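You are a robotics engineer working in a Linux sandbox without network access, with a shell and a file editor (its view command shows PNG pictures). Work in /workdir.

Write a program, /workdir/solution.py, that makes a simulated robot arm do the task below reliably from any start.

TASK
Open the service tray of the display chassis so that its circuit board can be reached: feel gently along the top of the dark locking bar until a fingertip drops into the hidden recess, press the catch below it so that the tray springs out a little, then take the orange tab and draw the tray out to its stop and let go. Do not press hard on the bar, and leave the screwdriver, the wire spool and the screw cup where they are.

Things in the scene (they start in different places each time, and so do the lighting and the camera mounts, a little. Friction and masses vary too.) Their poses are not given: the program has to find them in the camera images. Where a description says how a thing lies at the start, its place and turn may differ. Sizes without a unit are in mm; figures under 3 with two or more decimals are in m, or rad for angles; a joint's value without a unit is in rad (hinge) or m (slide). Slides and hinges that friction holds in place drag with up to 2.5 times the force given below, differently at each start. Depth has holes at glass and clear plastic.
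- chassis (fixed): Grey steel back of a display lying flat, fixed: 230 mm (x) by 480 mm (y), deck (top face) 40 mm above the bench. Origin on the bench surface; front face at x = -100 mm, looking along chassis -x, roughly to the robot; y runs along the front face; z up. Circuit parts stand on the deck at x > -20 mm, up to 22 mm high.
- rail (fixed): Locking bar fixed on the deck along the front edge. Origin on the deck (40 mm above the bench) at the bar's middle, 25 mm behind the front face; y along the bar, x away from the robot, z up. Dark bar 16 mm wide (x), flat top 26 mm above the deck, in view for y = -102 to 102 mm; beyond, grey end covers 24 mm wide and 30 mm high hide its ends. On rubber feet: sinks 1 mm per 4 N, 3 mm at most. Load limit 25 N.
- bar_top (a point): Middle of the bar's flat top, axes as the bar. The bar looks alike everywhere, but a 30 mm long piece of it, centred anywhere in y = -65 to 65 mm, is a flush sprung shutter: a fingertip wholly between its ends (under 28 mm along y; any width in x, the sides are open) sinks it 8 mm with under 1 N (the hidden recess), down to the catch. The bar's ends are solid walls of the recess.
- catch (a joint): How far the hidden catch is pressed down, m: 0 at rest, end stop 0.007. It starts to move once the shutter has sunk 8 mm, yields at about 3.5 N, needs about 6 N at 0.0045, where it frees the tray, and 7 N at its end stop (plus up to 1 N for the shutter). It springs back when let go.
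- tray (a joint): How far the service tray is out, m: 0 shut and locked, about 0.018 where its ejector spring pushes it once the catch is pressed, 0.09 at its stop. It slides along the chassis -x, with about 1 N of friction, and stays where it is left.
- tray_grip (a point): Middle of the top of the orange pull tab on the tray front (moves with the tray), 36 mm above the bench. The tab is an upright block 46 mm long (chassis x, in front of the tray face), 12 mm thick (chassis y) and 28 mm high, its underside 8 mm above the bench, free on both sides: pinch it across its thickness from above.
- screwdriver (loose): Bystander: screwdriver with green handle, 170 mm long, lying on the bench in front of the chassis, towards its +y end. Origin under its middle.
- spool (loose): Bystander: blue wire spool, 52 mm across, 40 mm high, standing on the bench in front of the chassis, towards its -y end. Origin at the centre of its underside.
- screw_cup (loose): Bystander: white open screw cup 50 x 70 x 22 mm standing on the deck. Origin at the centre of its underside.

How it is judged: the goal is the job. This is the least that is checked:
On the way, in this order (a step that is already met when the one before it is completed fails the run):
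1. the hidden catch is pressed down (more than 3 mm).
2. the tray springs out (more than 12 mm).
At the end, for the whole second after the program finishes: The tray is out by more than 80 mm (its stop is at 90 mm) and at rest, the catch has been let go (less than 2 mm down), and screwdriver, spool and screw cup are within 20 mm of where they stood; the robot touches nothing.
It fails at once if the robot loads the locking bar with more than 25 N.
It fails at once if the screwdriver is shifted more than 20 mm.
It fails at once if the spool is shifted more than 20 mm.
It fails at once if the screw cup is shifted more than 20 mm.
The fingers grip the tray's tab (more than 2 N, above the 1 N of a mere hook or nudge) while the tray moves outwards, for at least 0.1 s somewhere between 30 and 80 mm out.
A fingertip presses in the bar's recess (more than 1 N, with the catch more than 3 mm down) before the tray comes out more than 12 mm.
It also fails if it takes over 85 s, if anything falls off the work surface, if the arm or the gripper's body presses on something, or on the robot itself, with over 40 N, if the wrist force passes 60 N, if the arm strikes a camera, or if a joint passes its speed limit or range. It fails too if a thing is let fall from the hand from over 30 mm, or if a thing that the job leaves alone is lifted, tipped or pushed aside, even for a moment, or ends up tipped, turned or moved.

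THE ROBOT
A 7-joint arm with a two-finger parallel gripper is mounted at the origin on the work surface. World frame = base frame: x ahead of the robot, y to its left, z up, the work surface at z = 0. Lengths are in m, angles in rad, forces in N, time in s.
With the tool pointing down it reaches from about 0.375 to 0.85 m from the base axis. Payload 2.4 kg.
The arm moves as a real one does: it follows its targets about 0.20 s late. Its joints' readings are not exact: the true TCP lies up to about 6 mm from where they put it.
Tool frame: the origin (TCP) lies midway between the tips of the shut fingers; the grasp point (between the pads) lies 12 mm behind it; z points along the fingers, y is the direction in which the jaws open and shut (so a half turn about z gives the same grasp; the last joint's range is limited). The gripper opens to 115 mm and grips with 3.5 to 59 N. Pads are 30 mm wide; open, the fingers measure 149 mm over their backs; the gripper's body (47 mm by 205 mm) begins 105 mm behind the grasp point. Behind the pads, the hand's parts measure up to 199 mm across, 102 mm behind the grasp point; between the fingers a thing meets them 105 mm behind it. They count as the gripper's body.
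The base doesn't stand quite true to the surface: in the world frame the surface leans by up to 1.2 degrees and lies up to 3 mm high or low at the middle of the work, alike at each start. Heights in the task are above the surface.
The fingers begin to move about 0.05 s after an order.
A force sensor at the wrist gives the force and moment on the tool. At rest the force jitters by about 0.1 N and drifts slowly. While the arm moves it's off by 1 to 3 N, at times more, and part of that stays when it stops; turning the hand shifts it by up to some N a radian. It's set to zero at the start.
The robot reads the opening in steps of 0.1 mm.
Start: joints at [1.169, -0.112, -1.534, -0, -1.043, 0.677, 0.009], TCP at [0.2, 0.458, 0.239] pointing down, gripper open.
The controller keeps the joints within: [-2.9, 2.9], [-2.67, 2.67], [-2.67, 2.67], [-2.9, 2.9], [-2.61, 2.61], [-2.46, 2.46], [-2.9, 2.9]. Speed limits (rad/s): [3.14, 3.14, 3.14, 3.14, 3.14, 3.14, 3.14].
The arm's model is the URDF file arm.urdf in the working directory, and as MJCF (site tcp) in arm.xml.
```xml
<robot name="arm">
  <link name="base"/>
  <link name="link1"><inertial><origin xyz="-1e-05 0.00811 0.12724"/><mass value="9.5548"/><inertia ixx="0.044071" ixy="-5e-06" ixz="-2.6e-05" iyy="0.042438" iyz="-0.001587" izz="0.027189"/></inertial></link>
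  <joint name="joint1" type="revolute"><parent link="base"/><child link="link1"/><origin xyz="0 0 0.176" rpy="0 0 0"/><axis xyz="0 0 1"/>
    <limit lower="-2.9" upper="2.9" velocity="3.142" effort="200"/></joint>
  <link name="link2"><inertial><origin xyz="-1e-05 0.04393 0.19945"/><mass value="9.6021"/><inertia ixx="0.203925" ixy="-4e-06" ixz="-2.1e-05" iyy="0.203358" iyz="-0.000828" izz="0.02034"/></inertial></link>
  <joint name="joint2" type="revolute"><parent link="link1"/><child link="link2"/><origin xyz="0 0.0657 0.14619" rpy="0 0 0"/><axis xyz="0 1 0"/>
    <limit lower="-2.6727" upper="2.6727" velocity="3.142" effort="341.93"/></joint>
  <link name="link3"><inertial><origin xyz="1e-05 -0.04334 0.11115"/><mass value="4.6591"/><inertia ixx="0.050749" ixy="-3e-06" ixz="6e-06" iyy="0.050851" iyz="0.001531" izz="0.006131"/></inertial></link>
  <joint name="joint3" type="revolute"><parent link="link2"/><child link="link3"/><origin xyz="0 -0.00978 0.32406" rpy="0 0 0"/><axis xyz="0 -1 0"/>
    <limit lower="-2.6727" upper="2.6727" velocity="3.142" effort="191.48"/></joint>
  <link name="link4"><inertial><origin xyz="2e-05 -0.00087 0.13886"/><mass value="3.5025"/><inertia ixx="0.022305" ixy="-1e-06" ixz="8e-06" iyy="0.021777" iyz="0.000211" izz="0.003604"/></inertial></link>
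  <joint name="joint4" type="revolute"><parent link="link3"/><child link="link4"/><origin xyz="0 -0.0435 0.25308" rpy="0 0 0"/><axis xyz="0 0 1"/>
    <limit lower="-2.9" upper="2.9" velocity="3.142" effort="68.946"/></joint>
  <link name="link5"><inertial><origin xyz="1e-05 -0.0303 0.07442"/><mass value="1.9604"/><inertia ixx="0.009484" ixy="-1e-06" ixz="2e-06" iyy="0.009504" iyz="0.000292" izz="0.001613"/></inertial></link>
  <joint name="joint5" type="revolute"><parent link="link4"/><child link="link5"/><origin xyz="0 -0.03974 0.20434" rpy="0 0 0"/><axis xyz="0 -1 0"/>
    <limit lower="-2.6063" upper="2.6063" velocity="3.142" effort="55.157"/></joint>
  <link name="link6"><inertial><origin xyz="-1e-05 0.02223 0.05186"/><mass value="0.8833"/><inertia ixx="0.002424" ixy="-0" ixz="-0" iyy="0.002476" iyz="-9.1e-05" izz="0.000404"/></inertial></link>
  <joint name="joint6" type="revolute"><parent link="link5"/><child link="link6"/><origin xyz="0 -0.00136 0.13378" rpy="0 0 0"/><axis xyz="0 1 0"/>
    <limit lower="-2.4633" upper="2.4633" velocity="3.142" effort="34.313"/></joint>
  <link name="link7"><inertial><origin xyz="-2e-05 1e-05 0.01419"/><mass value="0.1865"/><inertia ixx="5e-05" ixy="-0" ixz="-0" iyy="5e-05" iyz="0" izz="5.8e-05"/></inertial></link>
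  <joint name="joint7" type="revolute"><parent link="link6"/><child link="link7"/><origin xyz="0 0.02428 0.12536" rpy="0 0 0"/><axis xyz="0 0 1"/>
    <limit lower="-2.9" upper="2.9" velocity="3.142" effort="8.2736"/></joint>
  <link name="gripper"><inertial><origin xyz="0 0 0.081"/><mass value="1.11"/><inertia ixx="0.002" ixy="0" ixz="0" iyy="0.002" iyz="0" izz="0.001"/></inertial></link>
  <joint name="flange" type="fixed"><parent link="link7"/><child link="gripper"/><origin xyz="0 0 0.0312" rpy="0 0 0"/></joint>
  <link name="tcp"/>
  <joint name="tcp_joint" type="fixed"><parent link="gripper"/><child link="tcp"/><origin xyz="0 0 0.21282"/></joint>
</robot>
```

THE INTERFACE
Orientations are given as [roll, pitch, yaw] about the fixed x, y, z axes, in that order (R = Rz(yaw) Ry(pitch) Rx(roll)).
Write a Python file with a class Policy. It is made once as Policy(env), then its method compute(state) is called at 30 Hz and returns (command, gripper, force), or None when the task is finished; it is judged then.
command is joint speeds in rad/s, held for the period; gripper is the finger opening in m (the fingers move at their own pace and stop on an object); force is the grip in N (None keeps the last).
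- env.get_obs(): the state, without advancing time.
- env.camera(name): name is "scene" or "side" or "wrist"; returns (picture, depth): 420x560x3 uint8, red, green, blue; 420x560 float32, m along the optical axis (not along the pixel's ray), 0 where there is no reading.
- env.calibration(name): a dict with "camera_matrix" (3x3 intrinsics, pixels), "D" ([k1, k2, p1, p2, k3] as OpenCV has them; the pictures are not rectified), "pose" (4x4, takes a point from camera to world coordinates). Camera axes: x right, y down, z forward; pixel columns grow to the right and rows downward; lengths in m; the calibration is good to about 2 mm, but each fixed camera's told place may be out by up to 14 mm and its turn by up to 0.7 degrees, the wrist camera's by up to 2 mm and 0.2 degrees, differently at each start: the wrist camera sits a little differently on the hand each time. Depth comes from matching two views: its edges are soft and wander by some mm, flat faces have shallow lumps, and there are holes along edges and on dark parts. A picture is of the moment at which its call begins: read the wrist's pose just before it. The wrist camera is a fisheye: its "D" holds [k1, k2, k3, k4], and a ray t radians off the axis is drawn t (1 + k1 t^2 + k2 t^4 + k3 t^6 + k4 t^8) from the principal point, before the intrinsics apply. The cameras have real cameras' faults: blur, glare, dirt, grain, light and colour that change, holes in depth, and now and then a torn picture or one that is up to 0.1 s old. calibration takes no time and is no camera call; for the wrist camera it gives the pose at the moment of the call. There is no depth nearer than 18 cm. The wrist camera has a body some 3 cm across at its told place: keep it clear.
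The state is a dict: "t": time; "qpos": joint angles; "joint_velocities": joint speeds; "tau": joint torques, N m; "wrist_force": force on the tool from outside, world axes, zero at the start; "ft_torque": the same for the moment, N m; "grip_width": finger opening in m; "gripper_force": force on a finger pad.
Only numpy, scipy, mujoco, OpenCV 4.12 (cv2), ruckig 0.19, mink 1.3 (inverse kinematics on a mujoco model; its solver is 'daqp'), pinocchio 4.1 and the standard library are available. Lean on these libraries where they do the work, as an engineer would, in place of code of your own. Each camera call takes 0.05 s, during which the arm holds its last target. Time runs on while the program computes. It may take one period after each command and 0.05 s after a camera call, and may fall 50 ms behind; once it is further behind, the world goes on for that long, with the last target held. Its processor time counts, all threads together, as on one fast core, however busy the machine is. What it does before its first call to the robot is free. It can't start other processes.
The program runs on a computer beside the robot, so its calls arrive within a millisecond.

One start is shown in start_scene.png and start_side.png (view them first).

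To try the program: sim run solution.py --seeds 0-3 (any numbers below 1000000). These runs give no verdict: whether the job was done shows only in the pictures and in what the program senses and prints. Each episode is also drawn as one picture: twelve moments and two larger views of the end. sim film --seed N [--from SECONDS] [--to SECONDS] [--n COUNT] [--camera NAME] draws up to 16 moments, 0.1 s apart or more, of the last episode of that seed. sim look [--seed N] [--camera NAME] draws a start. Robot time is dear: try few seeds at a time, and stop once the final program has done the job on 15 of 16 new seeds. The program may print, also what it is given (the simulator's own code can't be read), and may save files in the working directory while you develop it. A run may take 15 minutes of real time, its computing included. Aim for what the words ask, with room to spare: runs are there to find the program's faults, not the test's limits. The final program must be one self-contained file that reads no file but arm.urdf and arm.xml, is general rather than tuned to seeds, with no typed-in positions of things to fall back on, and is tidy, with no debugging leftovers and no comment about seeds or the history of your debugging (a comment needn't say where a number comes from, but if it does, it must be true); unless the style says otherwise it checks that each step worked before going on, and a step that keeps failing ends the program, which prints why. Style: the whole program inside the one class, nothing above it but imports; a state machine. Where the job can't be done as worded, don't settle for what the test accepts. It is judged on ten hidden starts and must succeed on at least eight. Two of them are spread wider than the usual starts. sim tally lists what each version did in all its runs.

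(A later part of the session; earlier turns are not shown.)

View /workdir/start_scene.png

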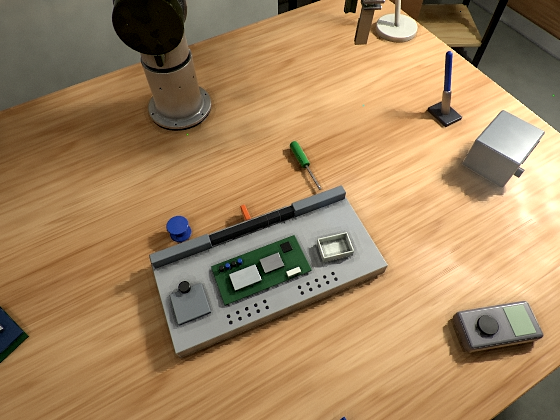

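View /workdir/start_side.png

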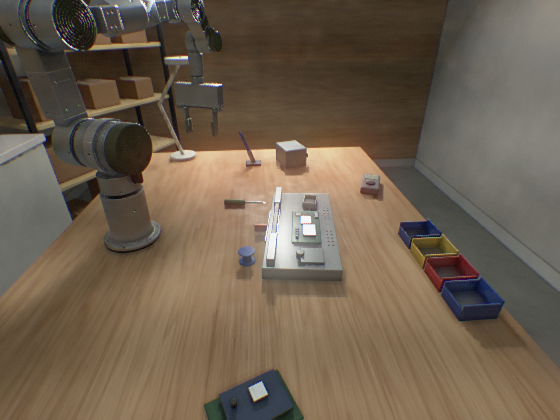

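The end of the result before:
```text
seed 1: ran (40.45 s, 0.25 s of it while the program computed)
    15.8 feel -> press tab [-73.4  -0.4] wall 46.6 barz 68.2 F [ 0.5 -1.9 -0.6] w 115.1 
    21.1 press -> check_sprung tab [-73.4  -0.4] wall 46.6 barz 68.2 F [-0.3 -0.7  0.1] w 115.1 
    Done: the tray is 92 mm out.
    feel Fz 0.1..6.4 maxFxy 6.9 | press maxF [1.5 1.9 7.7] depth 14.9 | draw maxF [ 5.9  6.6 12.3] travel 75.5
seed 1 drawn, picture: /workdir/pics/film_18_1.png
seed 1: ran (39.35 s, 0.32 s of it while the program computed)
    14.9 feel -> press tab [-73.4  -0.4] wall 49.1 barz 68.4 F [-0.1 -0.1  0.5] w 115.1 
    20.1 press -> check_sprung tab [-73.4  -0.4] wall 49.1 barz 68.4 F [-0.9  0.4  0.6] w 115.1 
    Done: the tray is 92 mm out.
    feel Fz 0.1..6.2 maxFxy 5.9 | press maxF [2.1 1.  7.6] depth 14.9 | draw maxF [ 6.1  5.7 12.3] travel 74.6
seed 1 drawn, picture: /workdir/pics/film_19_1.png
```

```bash
cd /workdir; sed -n 1,275p solution.py; awk 'length>110' solution.py
```

```text
import cv2
import mink
import mujoco
import numpy as np
import ruckig
from scipy.spatial.transform import Rotation


class Policy:
    """Opens the service tray of the display chassis.

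    The shut fingers are too thick for the recess, so the open hand is rolled until only
    the outer edge of one fingertip meets the bar. That edge is drawn along the bar under
    a light load until it drops in, and presses the catch. The tab is then pinched and
    drawn to its stop.

    Each state is a generator that yields once per control period and returns the name of
    the next state. "Local" coordinates have their origin on the bench under the middle of
    the bar, x away from the robot, y along the bar and z up. Units are m, rad, N and s.
    """

    DT = 1 / 30
    MAX_JOINT_SPEED = 1.5
    MAX_ATTEMPTS = 3
    TIME_LIMIT = 79.0

    # The chassis.
    CHASSIS_SIZE = (0.230, 0.480)
    BAR_FROM_CENTRE = 0.090
    BAR_TOP = 0.066
    BAR_HALF_LENGTH = 0.102
    BAR_STIFFNESS = 4000.0
    TAB_LENGTH = 0.046
    TRAY_TRAVEL = 0.090

    # The hand.
    TOOL_DOWN = np.diag([-1.0, 1.0, -1.0])
    OPEN_WIDE = 0.115
    OPEN_FOR_TAB = 0.045
    FEELER = np.array([0.0, 0.073, 0.0])  # outer edge of one open fingertip, tool frame
    FEELER_ROLL = np.radians(-13.0)       # lifts the other fingertip clear of bar and covers

    # Looking.
    LOOK_HEIGHT = 0.125
    LOOK_X = -0.075                       # puts the wrist camera over the bar

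    # Feeling and pressing.
    FEEL_FROM, FEEL_TO = 0.094, -0.064    # the edge drops in somewhere in y = 0.080 to -0.050
    FEEL_SPEED = 0.010
    FEEL_RAMP = 0.003                     # m/s^2; joint friction upsets a quicker start
    FEEL_FORCE = 3.5
    CONTACT_FORCE = 1.8
    DROP_DEPTH = 0.0025
    ADMITTANCE = 0.0006                   # m/s per N
    INSET = 0.004                         # room from the near wall for the finger's sloping back
    PRESS_DEPTH = 0.0145                  # the catch frees the tray at 0.0125 and stops at 0.015
    PRESS_FORCE = 11.0
    OVERLOAD = 15.0

    # Drawing the tray.
    GRIP_FORCE = 14.0
    GRIP_HEIGHT = 0.016
    STOP_FORCE = 5.0

    def __init__(self, env):
        self.env = env
        self.model = mujoco.MjModel.from_xml_path("arm.xml")
        self.measured = mink.Configuration(self.model)
        self.commanded = mink.Configuration(self.model)
        self.tcp_task = mink.FrameTask("tcp", "site", position_cost=1.0, orientation_cost=0.5)
        self.damping_task = mink.PostureTask(self.model, cost=0.01)
        self.limits = [mink.ConfigurationLimit(self.model)]
        self.rays = {name: self.pixel_rays(name) for name in ("scene", "wrist")}

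        self.states = {
            "find_chassis": self.find_chassis,
            "survey": self.survey,
            "touch_bar": self.touch_bar,
            "feel": self.feel,
            "press": self.press,
            "check_sprung": self.check_sprung,
            "grasp_tab": self.grasp_tab,
            "draw": self.draw,
            "check_open": self.check_open,
            "give_up": self.give_up,
        }
        self.failures = dict.fromkeys(self.states, 0)
        self.state = "find_chassis"
        self.activity = self.find_chassis()

        self.obs = None
        self.target = None                # TCP position, then roll, pitch, yaw from pointing down
        self.opening = self.OPEN_WIDE
        self.force_zero = np.zeros(3)
        self.origin, self.axes = np.zeros(3), np.eye(3)   # the local frame
        self.shut_tab_x = None            # local x of the tab's outer end with the tray shut
        self.tab = None                   # local x, y of the tab's outer end when last seen
        self.feel_from = self.FEEL_FROM   # local y at which the fingertip is set down
        self.bar_z = None                 # local height of the bar's top, as felt
        self.wall_y = None                # local y at which the bar last bore the fingertip

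    # ------------------------------------------------------------------ control loop

    def compute(self, state):
        self.obs = state
        self.measured.update(state["qpos"])
        if self.target is None:
            self.adopt_measured_pose()
        if state["t"] > self.TIME_LIMIT and self.state != "give_up":
            print(f"Giving up: out of time in {self.state}.")
            self.enter("give_up")
        while self.state != "end":
            try:
                next(self.activity)
                return self.joint_speeds(), self.opening, self.GRIP_FORCE
            except StopIteration as finished:
                self.enter(finished.value)
        return None

    def enter(self, state):
        self.state = state
        if state != "end":
            self.activity = self.states[state]()

    def retry(self, state, why):
        """Counts a failure of the present state and names the state to go on with."""
        self.failures[self.state] += 1
        if self.failures[self.state] >= self.MAX_ATTEMPTS:
            print(f"Giving up: {self.state} keeps failing: {why}.")
            return "give_up"
        print(f"{self.state}: {why}; trying again.")
        return state

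    def joint_speeds(self):
        rotation = Rotation.from_euler("xyz", self.target[3:]).as_matrix() @ self.TOOL_DOWN
        self.tcp_task.set_target(
            mink.SE3.from_rotation_and_translation(mink.SO3.from_matrix(rotation), self.target[:3]))
        self.damping_task.set_target(self.commanded.q)
        speeds = mink.solve_ik(self.commanded, [self.tcp_task, self.damping_task], self.DT,
                               "daqp", limits=self.limits)
        speeds /= max(1.0, np.abs(speeds).max() / self.MAX_JOINT_SPEED)
        self.commanded.integrate_inplace(speeds, self.DT)
        return speeds

    # ------------------------------------------------------------------ states

    def find_chassis(self):
        """Places the chassis roughly from the scene camera and brings the hand over it."""
        yield
        found = self.match_chassis(self.point_cloud("scene", frames=1))
        if found is None:
            return self.retry("find_chassis", "the scene camera does not show the chassis")
        centre, yaw = found
        self.axes = Rotation.from_euler("z", yaw).as_matrix()
        self.origin = np.append(centre, 0.0) - self.BAR_FROM_CENTRE * self.axes[:, 0]
        yield from self.move(self.pose([self.LOOK_X, 0.0, self.target[2]]))
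        return "survey"

    def survey(self):
        """Fixes the local frame on the bar, and finds the tab, from the wrist camera."""
        yield from self.move(self.look_pose(self.LOOK_X))
        yield from self.settle()
        self.adopt_measured_pose()
        cloud = self.point_cloud("wrist", frames=3)
        if not (self.level_frame(cloud) and self.align_frame(cloud) and self.centre_frame(cloud)):
            return self.retry("survey", "the locking bar cannot be made out")
        self.tab = self.find_tab(cloud)
        if self.tab is None:
            return self.retry("survey", "the tab cannot be made out")
        self.shut_tab_x = self.tab[0]
        return "touch_bar"

    def touch_bar(self):
        """Sets the fingertip down on the end of the bar that is sure to be solid."""
        self.opening = self.OPEN_WIDE
        yield from self.rise(self.BAR_TOP + 0.02)
        yield from self.move(self.feeler_pose([0.0, self.feel_from, self.BAR_TOP + 0.035]))
        yield from self.move(self.feeler_pose([0.0, self.feel_from, self.BAR_TOP + 0.008]), 0.06)
        yield from self.settle()
        yield from self.zero_force()
        while self.force()[2] < self.CONTACT_FORCE:
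            if self.feeler()[2] < self.BAR_TOP - 0.009:
                return self.retry("touch_bar", "the fingertip does not meet the bar")
            yield from self.step([0.0, 0.0, -0.003])
        for _ in range(20):
            yield from self.step([0.0, 0.0, self.ADMITTANCE * (self.force()[2] - self.FEEL_FORCE)])
        if self.force()[2] < self.CONTACT_FORCE:
            return self.retry("touch_bar", "the bar does not bear the fingertip")
        self.wall_y = self.feeler()[1]
        self.bar_z = self.feeler()[2] + self.force()[2] / self.BAR_STIFFNESS
        return "feel"

    def feel(self):
        """Draws the fingertip along the bar under a light load until it drops in."""
        speed = 0.0
        while True:
            force, tip = self.force(), self.feeler()
            if np.linalg.norm(force) > self.OVERLOAD:
                return self.retry("touch_bar", "the fingertip caught on something")
            if tip[1] < self.FEEL_TO:
                self.feel_from = self.FEEL_FROM
                return self.retry("touch_bar", "no recess was felt along the bar")
            speed = min(self.FEEL_SPEED, speed + self.FEEL_RAMP * self.DT)
            if force[2] > self.CONTACT_FORCE:
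                self.wall_y = tip[1]
                self.bar_z += 0.1 * (tip[2] + force[2] / self.BAR_STIFFNESS - self.bar_z)
            elif tip[2] < self.bar_z - self.DROP_DEPTH:
                return "press"
            else:
                # Nothing bears the fingertip: halt, and see whether it sinks.
                halt = self.feeler_pose([0.0, self.wall_y - self.INSET, tip[2]])
                speed = np.clip(5.0 * (self.target - halt)[:3] @ self.axes[:, 1], 0.0, speed)
            yield from self.step([0.0, -speed, self.ADMITTANCE * (force[2] - self.FEEL_FORCE)])

    def press(self):
        """Takes the fingertip to the middle of the recess and presses the catch."""
        self.feel_from = min(self.FEEL_FROM, self.wall_y + 0.025)
        past_wall = np.clip(self.wall_y - self.feeler()[1], self.INSET, 2 * self.INSET) + self.INSET
        depth = 0.004
        yield from self.move(self.feeler_pose([0.0, self.wall_y - past_wall, self.bar_z - depth]), 0.008)
        while depth < self.PRESS_DEPTH and np.linalg.norm(self.force()) < self.PRESS_FORCE:
            yield from self.step([0.0, 0.0, -0.005 if depth < 0.011 else -0.002])
            depth = self.bar_z - self.feeler()[2]
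        yield from self.wait(0.6)
        yield from self.rise(self.BAR_TOP + 0.02)
        return "check_sprung"

    def check_sprung(self):
        yield from self.look_at_tab()
        if self.tab is None:
            return self.retry("check_sprung", "the tab cannot be made out")
        if self.tray_out() < 0.010:
            return self.retry("touch_bar", "the tray did not spring out")
        return "grasp_tab"

    def grasp_tab(self):
        x, y = self.tab[0] + self.TAB_LENGTH / 2 - 0.002, self.tab[1]
        self.opening = self.OPEN_FOR_TAB
        yield from self.move(self.pose([x, y, self.LOOK_HEIGHT - 0.02]))
        yield from self.move(self.pose([x, y, 0.05]), 0.1)
        yield from self.settle()
        yield from self.zero_force()
        for _ in self.move(self.pose([x, y, self.GRIP_HEIGHT]), 0.025):
            if self.force()[2] > self.STOP_FORCE:
                return self.retry("check_sprung", "the fingers met something above the tab")
            yield
        yield from self.settle()
        yield from self.zero_force()
        self.opening = 0.0
        yield from self.wait(1.0)
        if not self.holding_tab():
            yield from self.let_go()
            return self.retry("check_sprung", "the fingers did not close on the tab")
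        return "draw"

    def draw(self):
        """Pulls the tray out, slowing before the stop, until the stop is felt."""
        self.adopt_measured_pose()        # the closing fingers have centred the hand on the tab
        stop_x = self.tcp()[0] - (self.TRAY_TRAVEL - self.tray_out())
        speed = 0.0
        while self.holding_tab():
            to_go = self.tcp()[0] - stop_x
            limit = self.OVERLOAD if to_go > 0.008 else self.STOP_FORCE
            if self.force()[0] > limit or to_go < -0.008:
                break
            speed = min(speed + 0.015 * self.DT, np.clip(1.5 * (to_go - 0.005), 0.004, 0.025))
            yield from self.step([-speed, 0.0, 0.0])
        yield from self.wait(0.3)
        yield from self.let_go()
        return "check_open"

    def check_open(self):
        yield from self.look_at_tab()
        if self.tab is None:
            return self.retry("check_open", "the tab cannot be made out")
            score = cv2.filter2D(relief, -1, template / np.abs(template).sum(), borderType=cv2.BORDER_CONSTANT)
```

```bash
cd /workdir; python - <<'E'
s=open('solution.py').read()
s=s.replace("""            score = cv2.filter2D(relief, -1, template / np.abs(template).sum(), borderType=cv2.BORDER_CONSTANT)
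""","""            template /= np.abs(template).sum()
            score = cv2.filter2D(relief, -1, template, borderType=cv2.BORDER_CONSTANT)
""")
s=s.replace('''"""Sets the fingertip down on the end of the bar that is sure to be solid."""''','''"""Sets the fingertip down on a part of the bar that is known to be solid."""''')
open('solution.py','w').write(s)
E
sim run solution.py --seeds 100-107
```

```text
seed 100: ran (42.18 s, 0.62 s of it while the program computed)
  peaks (forces smoothed over 0.04 s; joint_speed as a share of its limit): {'wrist_N': 13.22, 'joint_speed': 0.23}
  printed:
    Done: the tray is 90 mm out.
seed 101: ran (47.85 s, 0.62 s of it while the program computed)
  peaks (forces smoothed over 0.04 s; joint_speed as a share of its limit): {'wrist_N': 14.61, 'joint_speed': 0.23}
  printed:
    Done: the tray is 90 mm out.
seed 102: ran (42.09 s, 0.72 s of it while the program computed)
  peaks (forces smoothed over 0.04 s; joint_speed as a share of its limit): {'wrist_N': 10.53, 'joint_speed': 0.24}
  printed:
    Done: the tray is 91 mm out.
seed 103: ran (53.19 s, 0.29 s of it while the program computed)
  peaks (forces smoothed over 0.04 s; joint_speed as a share of its limit): {'wrist_N': 14.5, 'joint_speed': 0.24}
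  printed:
    Done: the tray is 91 mm out.
seed 104: ran (50.66 s, 0.49 s of it while the program computed)
  peaks (forces smoothed over 0.04 s; joint_speed as a share of its limit): {'wrist_N': 10.97, 'joint_speed': 0.21}
  printed:
    Done: the tray is 90 mm out.
seed 105: ran (59.81 s, 0.21 s of it while the program computed)
  peaks (forces smoothed over 0.04 s; joint_speed as a share of its limit): {'wrist_N': 11.92, 'joint_speed': 0.21}
  printed:
    Done: the tray is 92 mm out.
seed 106: ran (56.39 s, 0.29 s of it while the program computed)
  peaks (forces smoothed over 0.04 s; joint_speed as a share of its limit): {'wrist_N': 10.83, 'joint_speed': 0.24}
  printed:
    Done: the tray is 90 mm out.
seed 107: ran (50.55 s, 0.78 s of it while the program computed)
  peaks (forces smoothed over 0.04 s; joint_speed as a share of its limit): {'wrist_N': 13.69, 'joint_speed': 0.23}
  printed:
    Done: the tray is 90 mm out.
seed 100 drawn, picture: /workdir/pics/film_27_100.png
seed 101 drawn, picture: /workdir/pics/film_27_101.png
seed 102 drawn, picture: /workdir/pics/film_27_102.png
seed 103 drawn, picture: /workdir/pics/film_27_103.png
seed 104 drawn, picture: /workdir/pics/film_27_104.png
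seed 105 drawn, picture: /workdir/pics/film_27_105.png
seed 106 drawn, picture: /workdir/pics/film_27_106.png
seed 107 drawn, picture: /workdir/pics/film_27_107.png
8 run
```

```bash
cd /workdir; sim run solution.py --seeds 108-115 | grep -v drawn; python - <<'E'
import cv2,glob,numpy as np
for n,rg in enumerate((range(100,108),range(108,116))):
    T=[]
    for s in rg:
        im=cv2.imread(glob.glob('pics/film_*_%d.png'%s)[-1])
        t=np.hstack([im[:225,:300],im[450:675,900:1200],cv2.resize(im[675:,:600],(300,225),interpolation=cv2.INTER_AREA)]); cv2.putText(t,str(s),(5,215),0,.7,(255,255,255),2); T.append(t)
    cv2.imwrite('dev/sheet%d.png'%n,np.vstack([np.hstack(T[i:i+2]) for i in range(0,8,2)]))
E
sim film --seed 105 --from 26 --to 40 --n 8 --camera wrist
```

View /workdir/dev/sheet0.png

View /workdir/dev/sheet1.png

```text
seed 108: ran (57.21 s, 0.47 s of it while the program computed)
  peaks (forces smoothed over 0.04 s; joint_speed as a share of its limit): {'wrist_N': 13.69, 'joint_speed': 0.23}
  printed:
    Done: the tray is 90 mm out.
seed 109: ran (48.34 s, 0.68 s of it while the program computed)
  peaks (forces smoothed over 0.04 s; joint_speed as a share of its limit): {'wrist_N': 16.06, 'joint_speed': 0.23}
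  printed:
    Done: the tray is 90 mm out.
seed 110: ran (42.18 s, 0.52 s of it while the program computed)
  peaks (forces smoothed over 0.04 s; joint_speed as a share of its limit): {'wrist_N': 13.23, 'joint_speed': 0.23}
  printed:
    Done: the tray is 92 mm out.
seed 111: ran (49.54 s, 0.28 s of it while the program computed)
  peaks (forces smoothed over 0.04 s; joint_speed as a share of its limit): {'wrist_N': 17.19, 'joint_speed': 0.23}
  printed:
    Done: the tray is 90 mm out.
seed 112: ran (57.39 s, 0.62 s of it while the program computed)
  peaks (forces smoothed over 0.04 s; joint_speed as a share of its limit): {'wrist_N': 9.42, 'joint_speed': 0.23}
  printed:
    Done: the tray is 89 mm out.
seed 113: ran (50.08 s, 0.44 s of it while the program computed)
  peaks (forces smoothed over 0.04 s; joint_speed as a share of its limit): {'wrist_N': 13.06, 'joint_speed': 0.22}
  printed:
    Done: the tray is 91 mm out.
seed 114: ran (47.53 s, 0.49 s of it while the program computed)
  peaks (forces smoothed over 0.04 s; joint_speed as a share of its limit): {'wrist_N': 12.31, 'joint_speed': 0.24}
  printed:
    Done: the tray is 89 mm out.
seed 115: ran (51.73 s, 0.63 s of it while the program computed)
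  peaks (forces smoothed over 0.04 s; joint_speed as a share of its limit): {'wrist_N': 11.49, 'joint_speed': 0.22}
  printed:
    Done: the tray is 89 mm out.
8 run
picture: /workdir/pics/part_0_105.png
```

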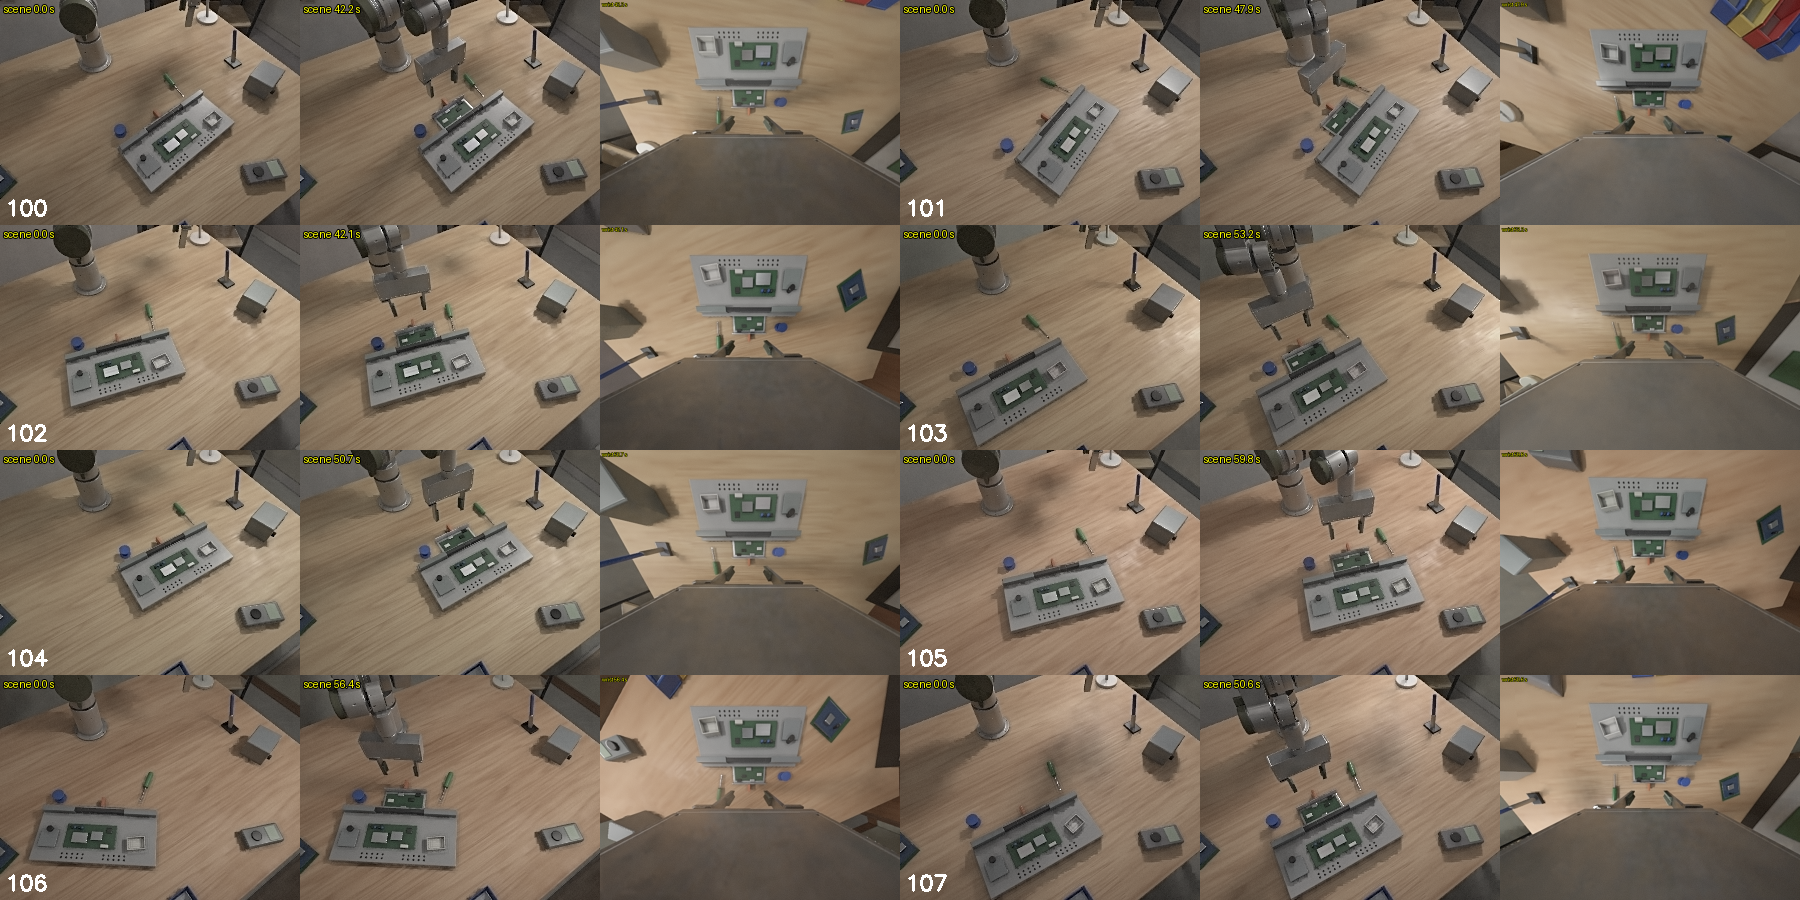

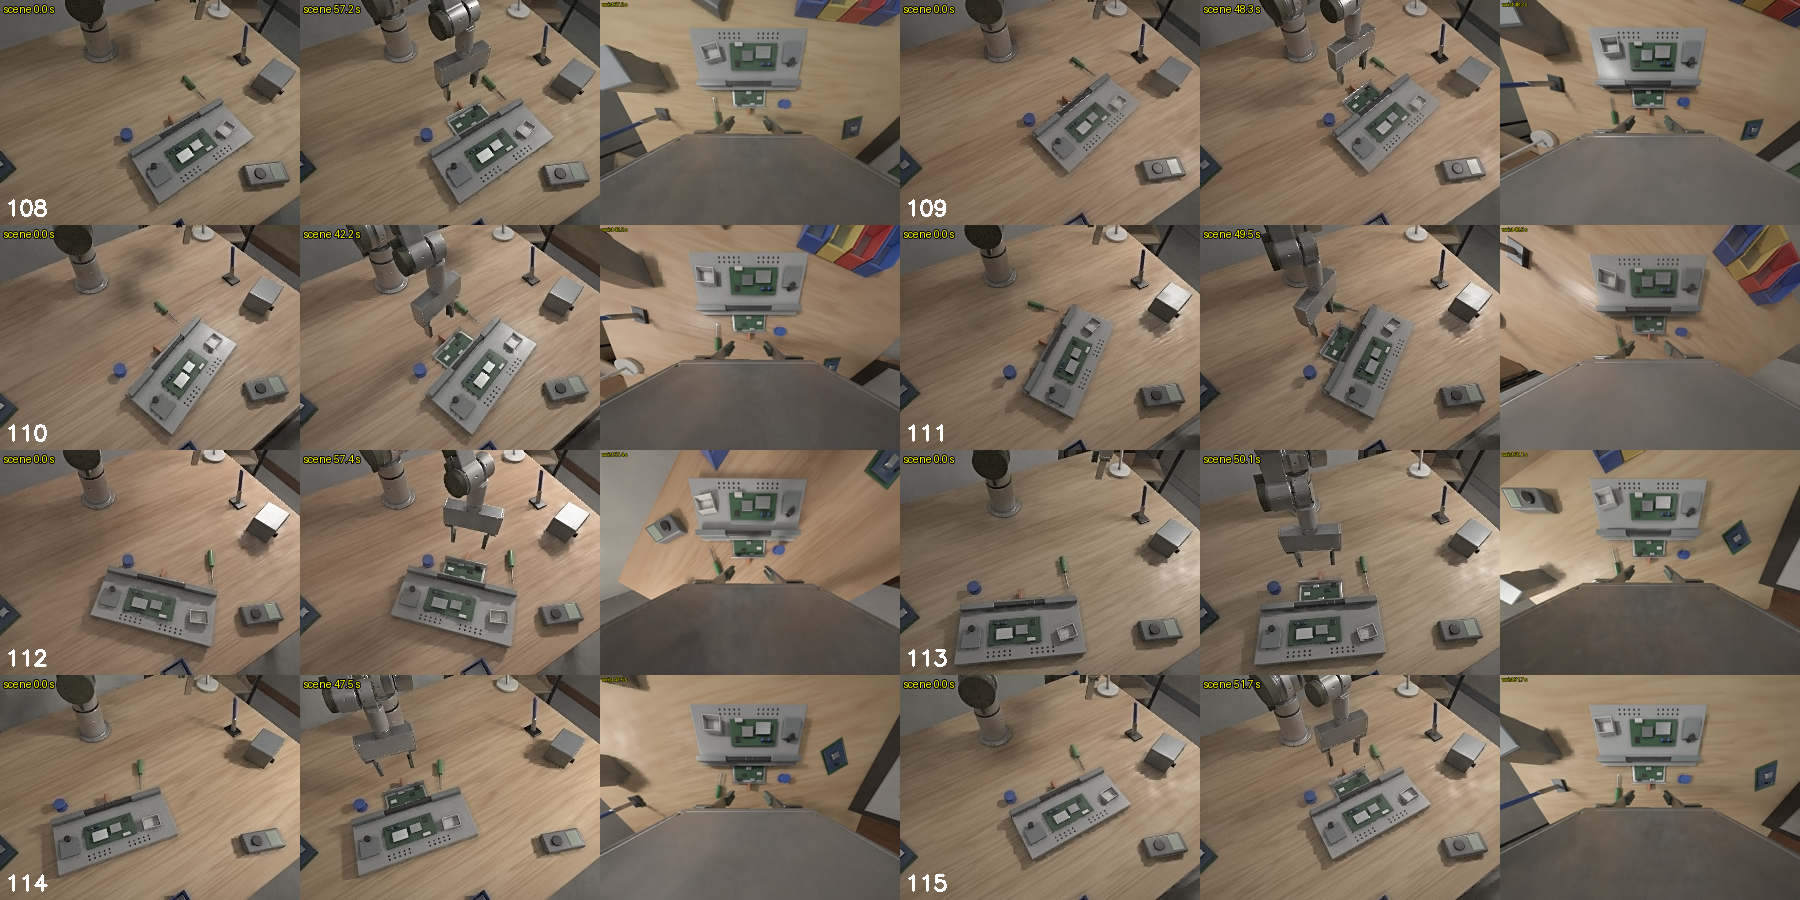

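View /workdir/pics/part_0_105.png

```bash
cd /workdir; cat > dev/off2.py <<'E'
import sys,glob,pickle,numpy as np
sys.path.insert(0,'.'); from solution import Policy
d=pickle.load(open(sorted(glob.glob('dev/start_*.pkl'))[0],'rb'))
class Env:
    def calibration(s,n): return d[n][0]
p=Policy(Env())
for f in sorted(glob.glob('dev/log_*.pkl'))[4:8]:
    L=pickle.load(open(f,'rb')); c=L['clouds'][0][1].astype(float); loc=(c-L['origin'])@L['axes']
    s=(loc[:,0]-.09)*.8-loc[:,1]*.6
    x,y=np.mgrid[-.115:.115:.002,-.24:.24:.002]; o=[]
    for cut in (.3,.15,.1,.06,.03):
        m=p.match_chassis(c[s<cut]); hid=((x*.8-y*.6)>cut).mean()
        o.append('%.0f%%:'%(hid*100)+('none' if m is None else '%.0fmm'%(1e3*np.linalg.norm(m[0]-.09*np.array([np.cos(m[1]),np.sin(m[1])])-L['origin'][:2]))))
    print(o)
E
python dev/off2.py; sim tally; rm -rf __pycache__
```

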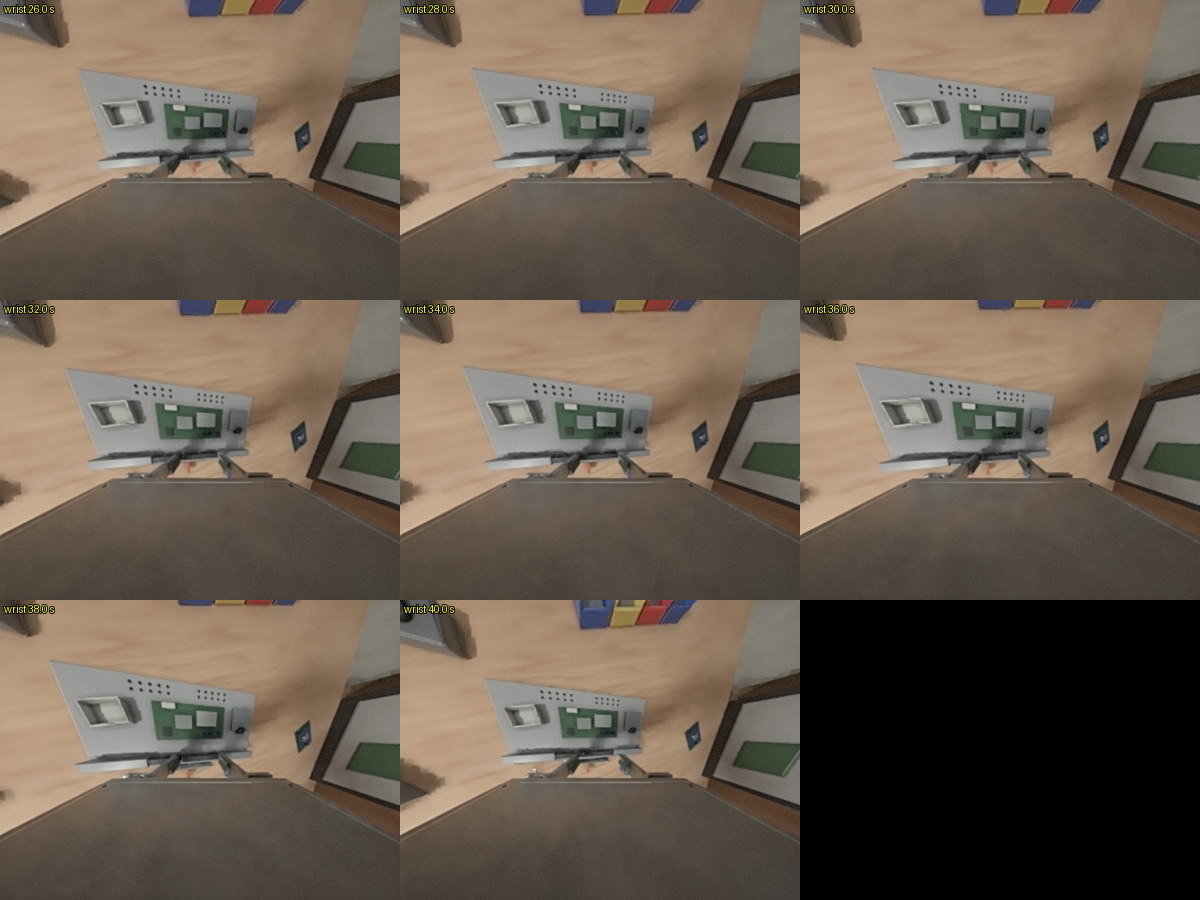

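```text
['0%:6mm', '7%:9mm', '17%:14mm', '29%:14mm', '39%:none']
['0%:12mm', '7%:19mm', '17%:19mm', '29%:23mm', '39%:33mm']
['0%:3mm', '7%:18mm', '17%:22mm', '29%:28mm', '39%:35mm']
['0%:9mm', '7%:9mm', '17%:13mm', '29%:16mm', '39%:16mm']
version 1, dev/grab.py: 4 runs, on seeds 0-3; peak wrist force 1 N, highest fall 0 mm, largest shift of a thing to be left alone 0 mm
version 2, dev/p1.py: 2 runs, on seeds 0-1; peak wrist force 2 N, highest fall 0 mm, largest shift of a thing to be left alone 0 mm
version 3, dev/t.py: 1 runs, on seeds 0; peak wrist force 12 N, highest fall 0 mm, largest shift of a thing to be left alone 0 mm
version 4, dev/t.py: 3 runs, on seeds 0-2; peak wrist force 19 N, highest fall 0 mm, largest shift of a thing to be left alone 0 mm
version 5, dev/t.py: 4 runs, on seeds 0-3; peak wrist force 14 N, highest fall 0 mm, largest shift of a thing to be left alone 0 mm
version 6, dev/e1.py: 1 runs, on seeds 1; peak wrist force 13 N, highest fall 0 mm, largest shift of a thing to be left alone 0 mm
version 7, dev/e2.py: 1 runs, on seeds 1; peak wrist force 12 N, highest fall 0 mm, largest shift of a thing to be left alone 0 mm
version 8, dev/e3.py: 1 runs, on seeds 1; peak wrist force 12 N, highest fall 0 mm, largest shift of a thing to be left alone 0 mm
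version 9, dev/e1.py: 1 runs, on seeds 1; peak wrist force 12 N, highest fall 0 mm, largest shift of a thing to be left alone 0 mm
version 10, dev/e2.py: 1 runs, on seeds 1; peak wrist force 12 N, highest fall 0 mm, largest shift of a thing to be left alone 0 mm
version 11, solution.py as it stands: 16 runs, on seeds 100-115; peak wrist force 17 N, highest fall 0 mm, largest shift of a thing to be left alone 0 mm
```

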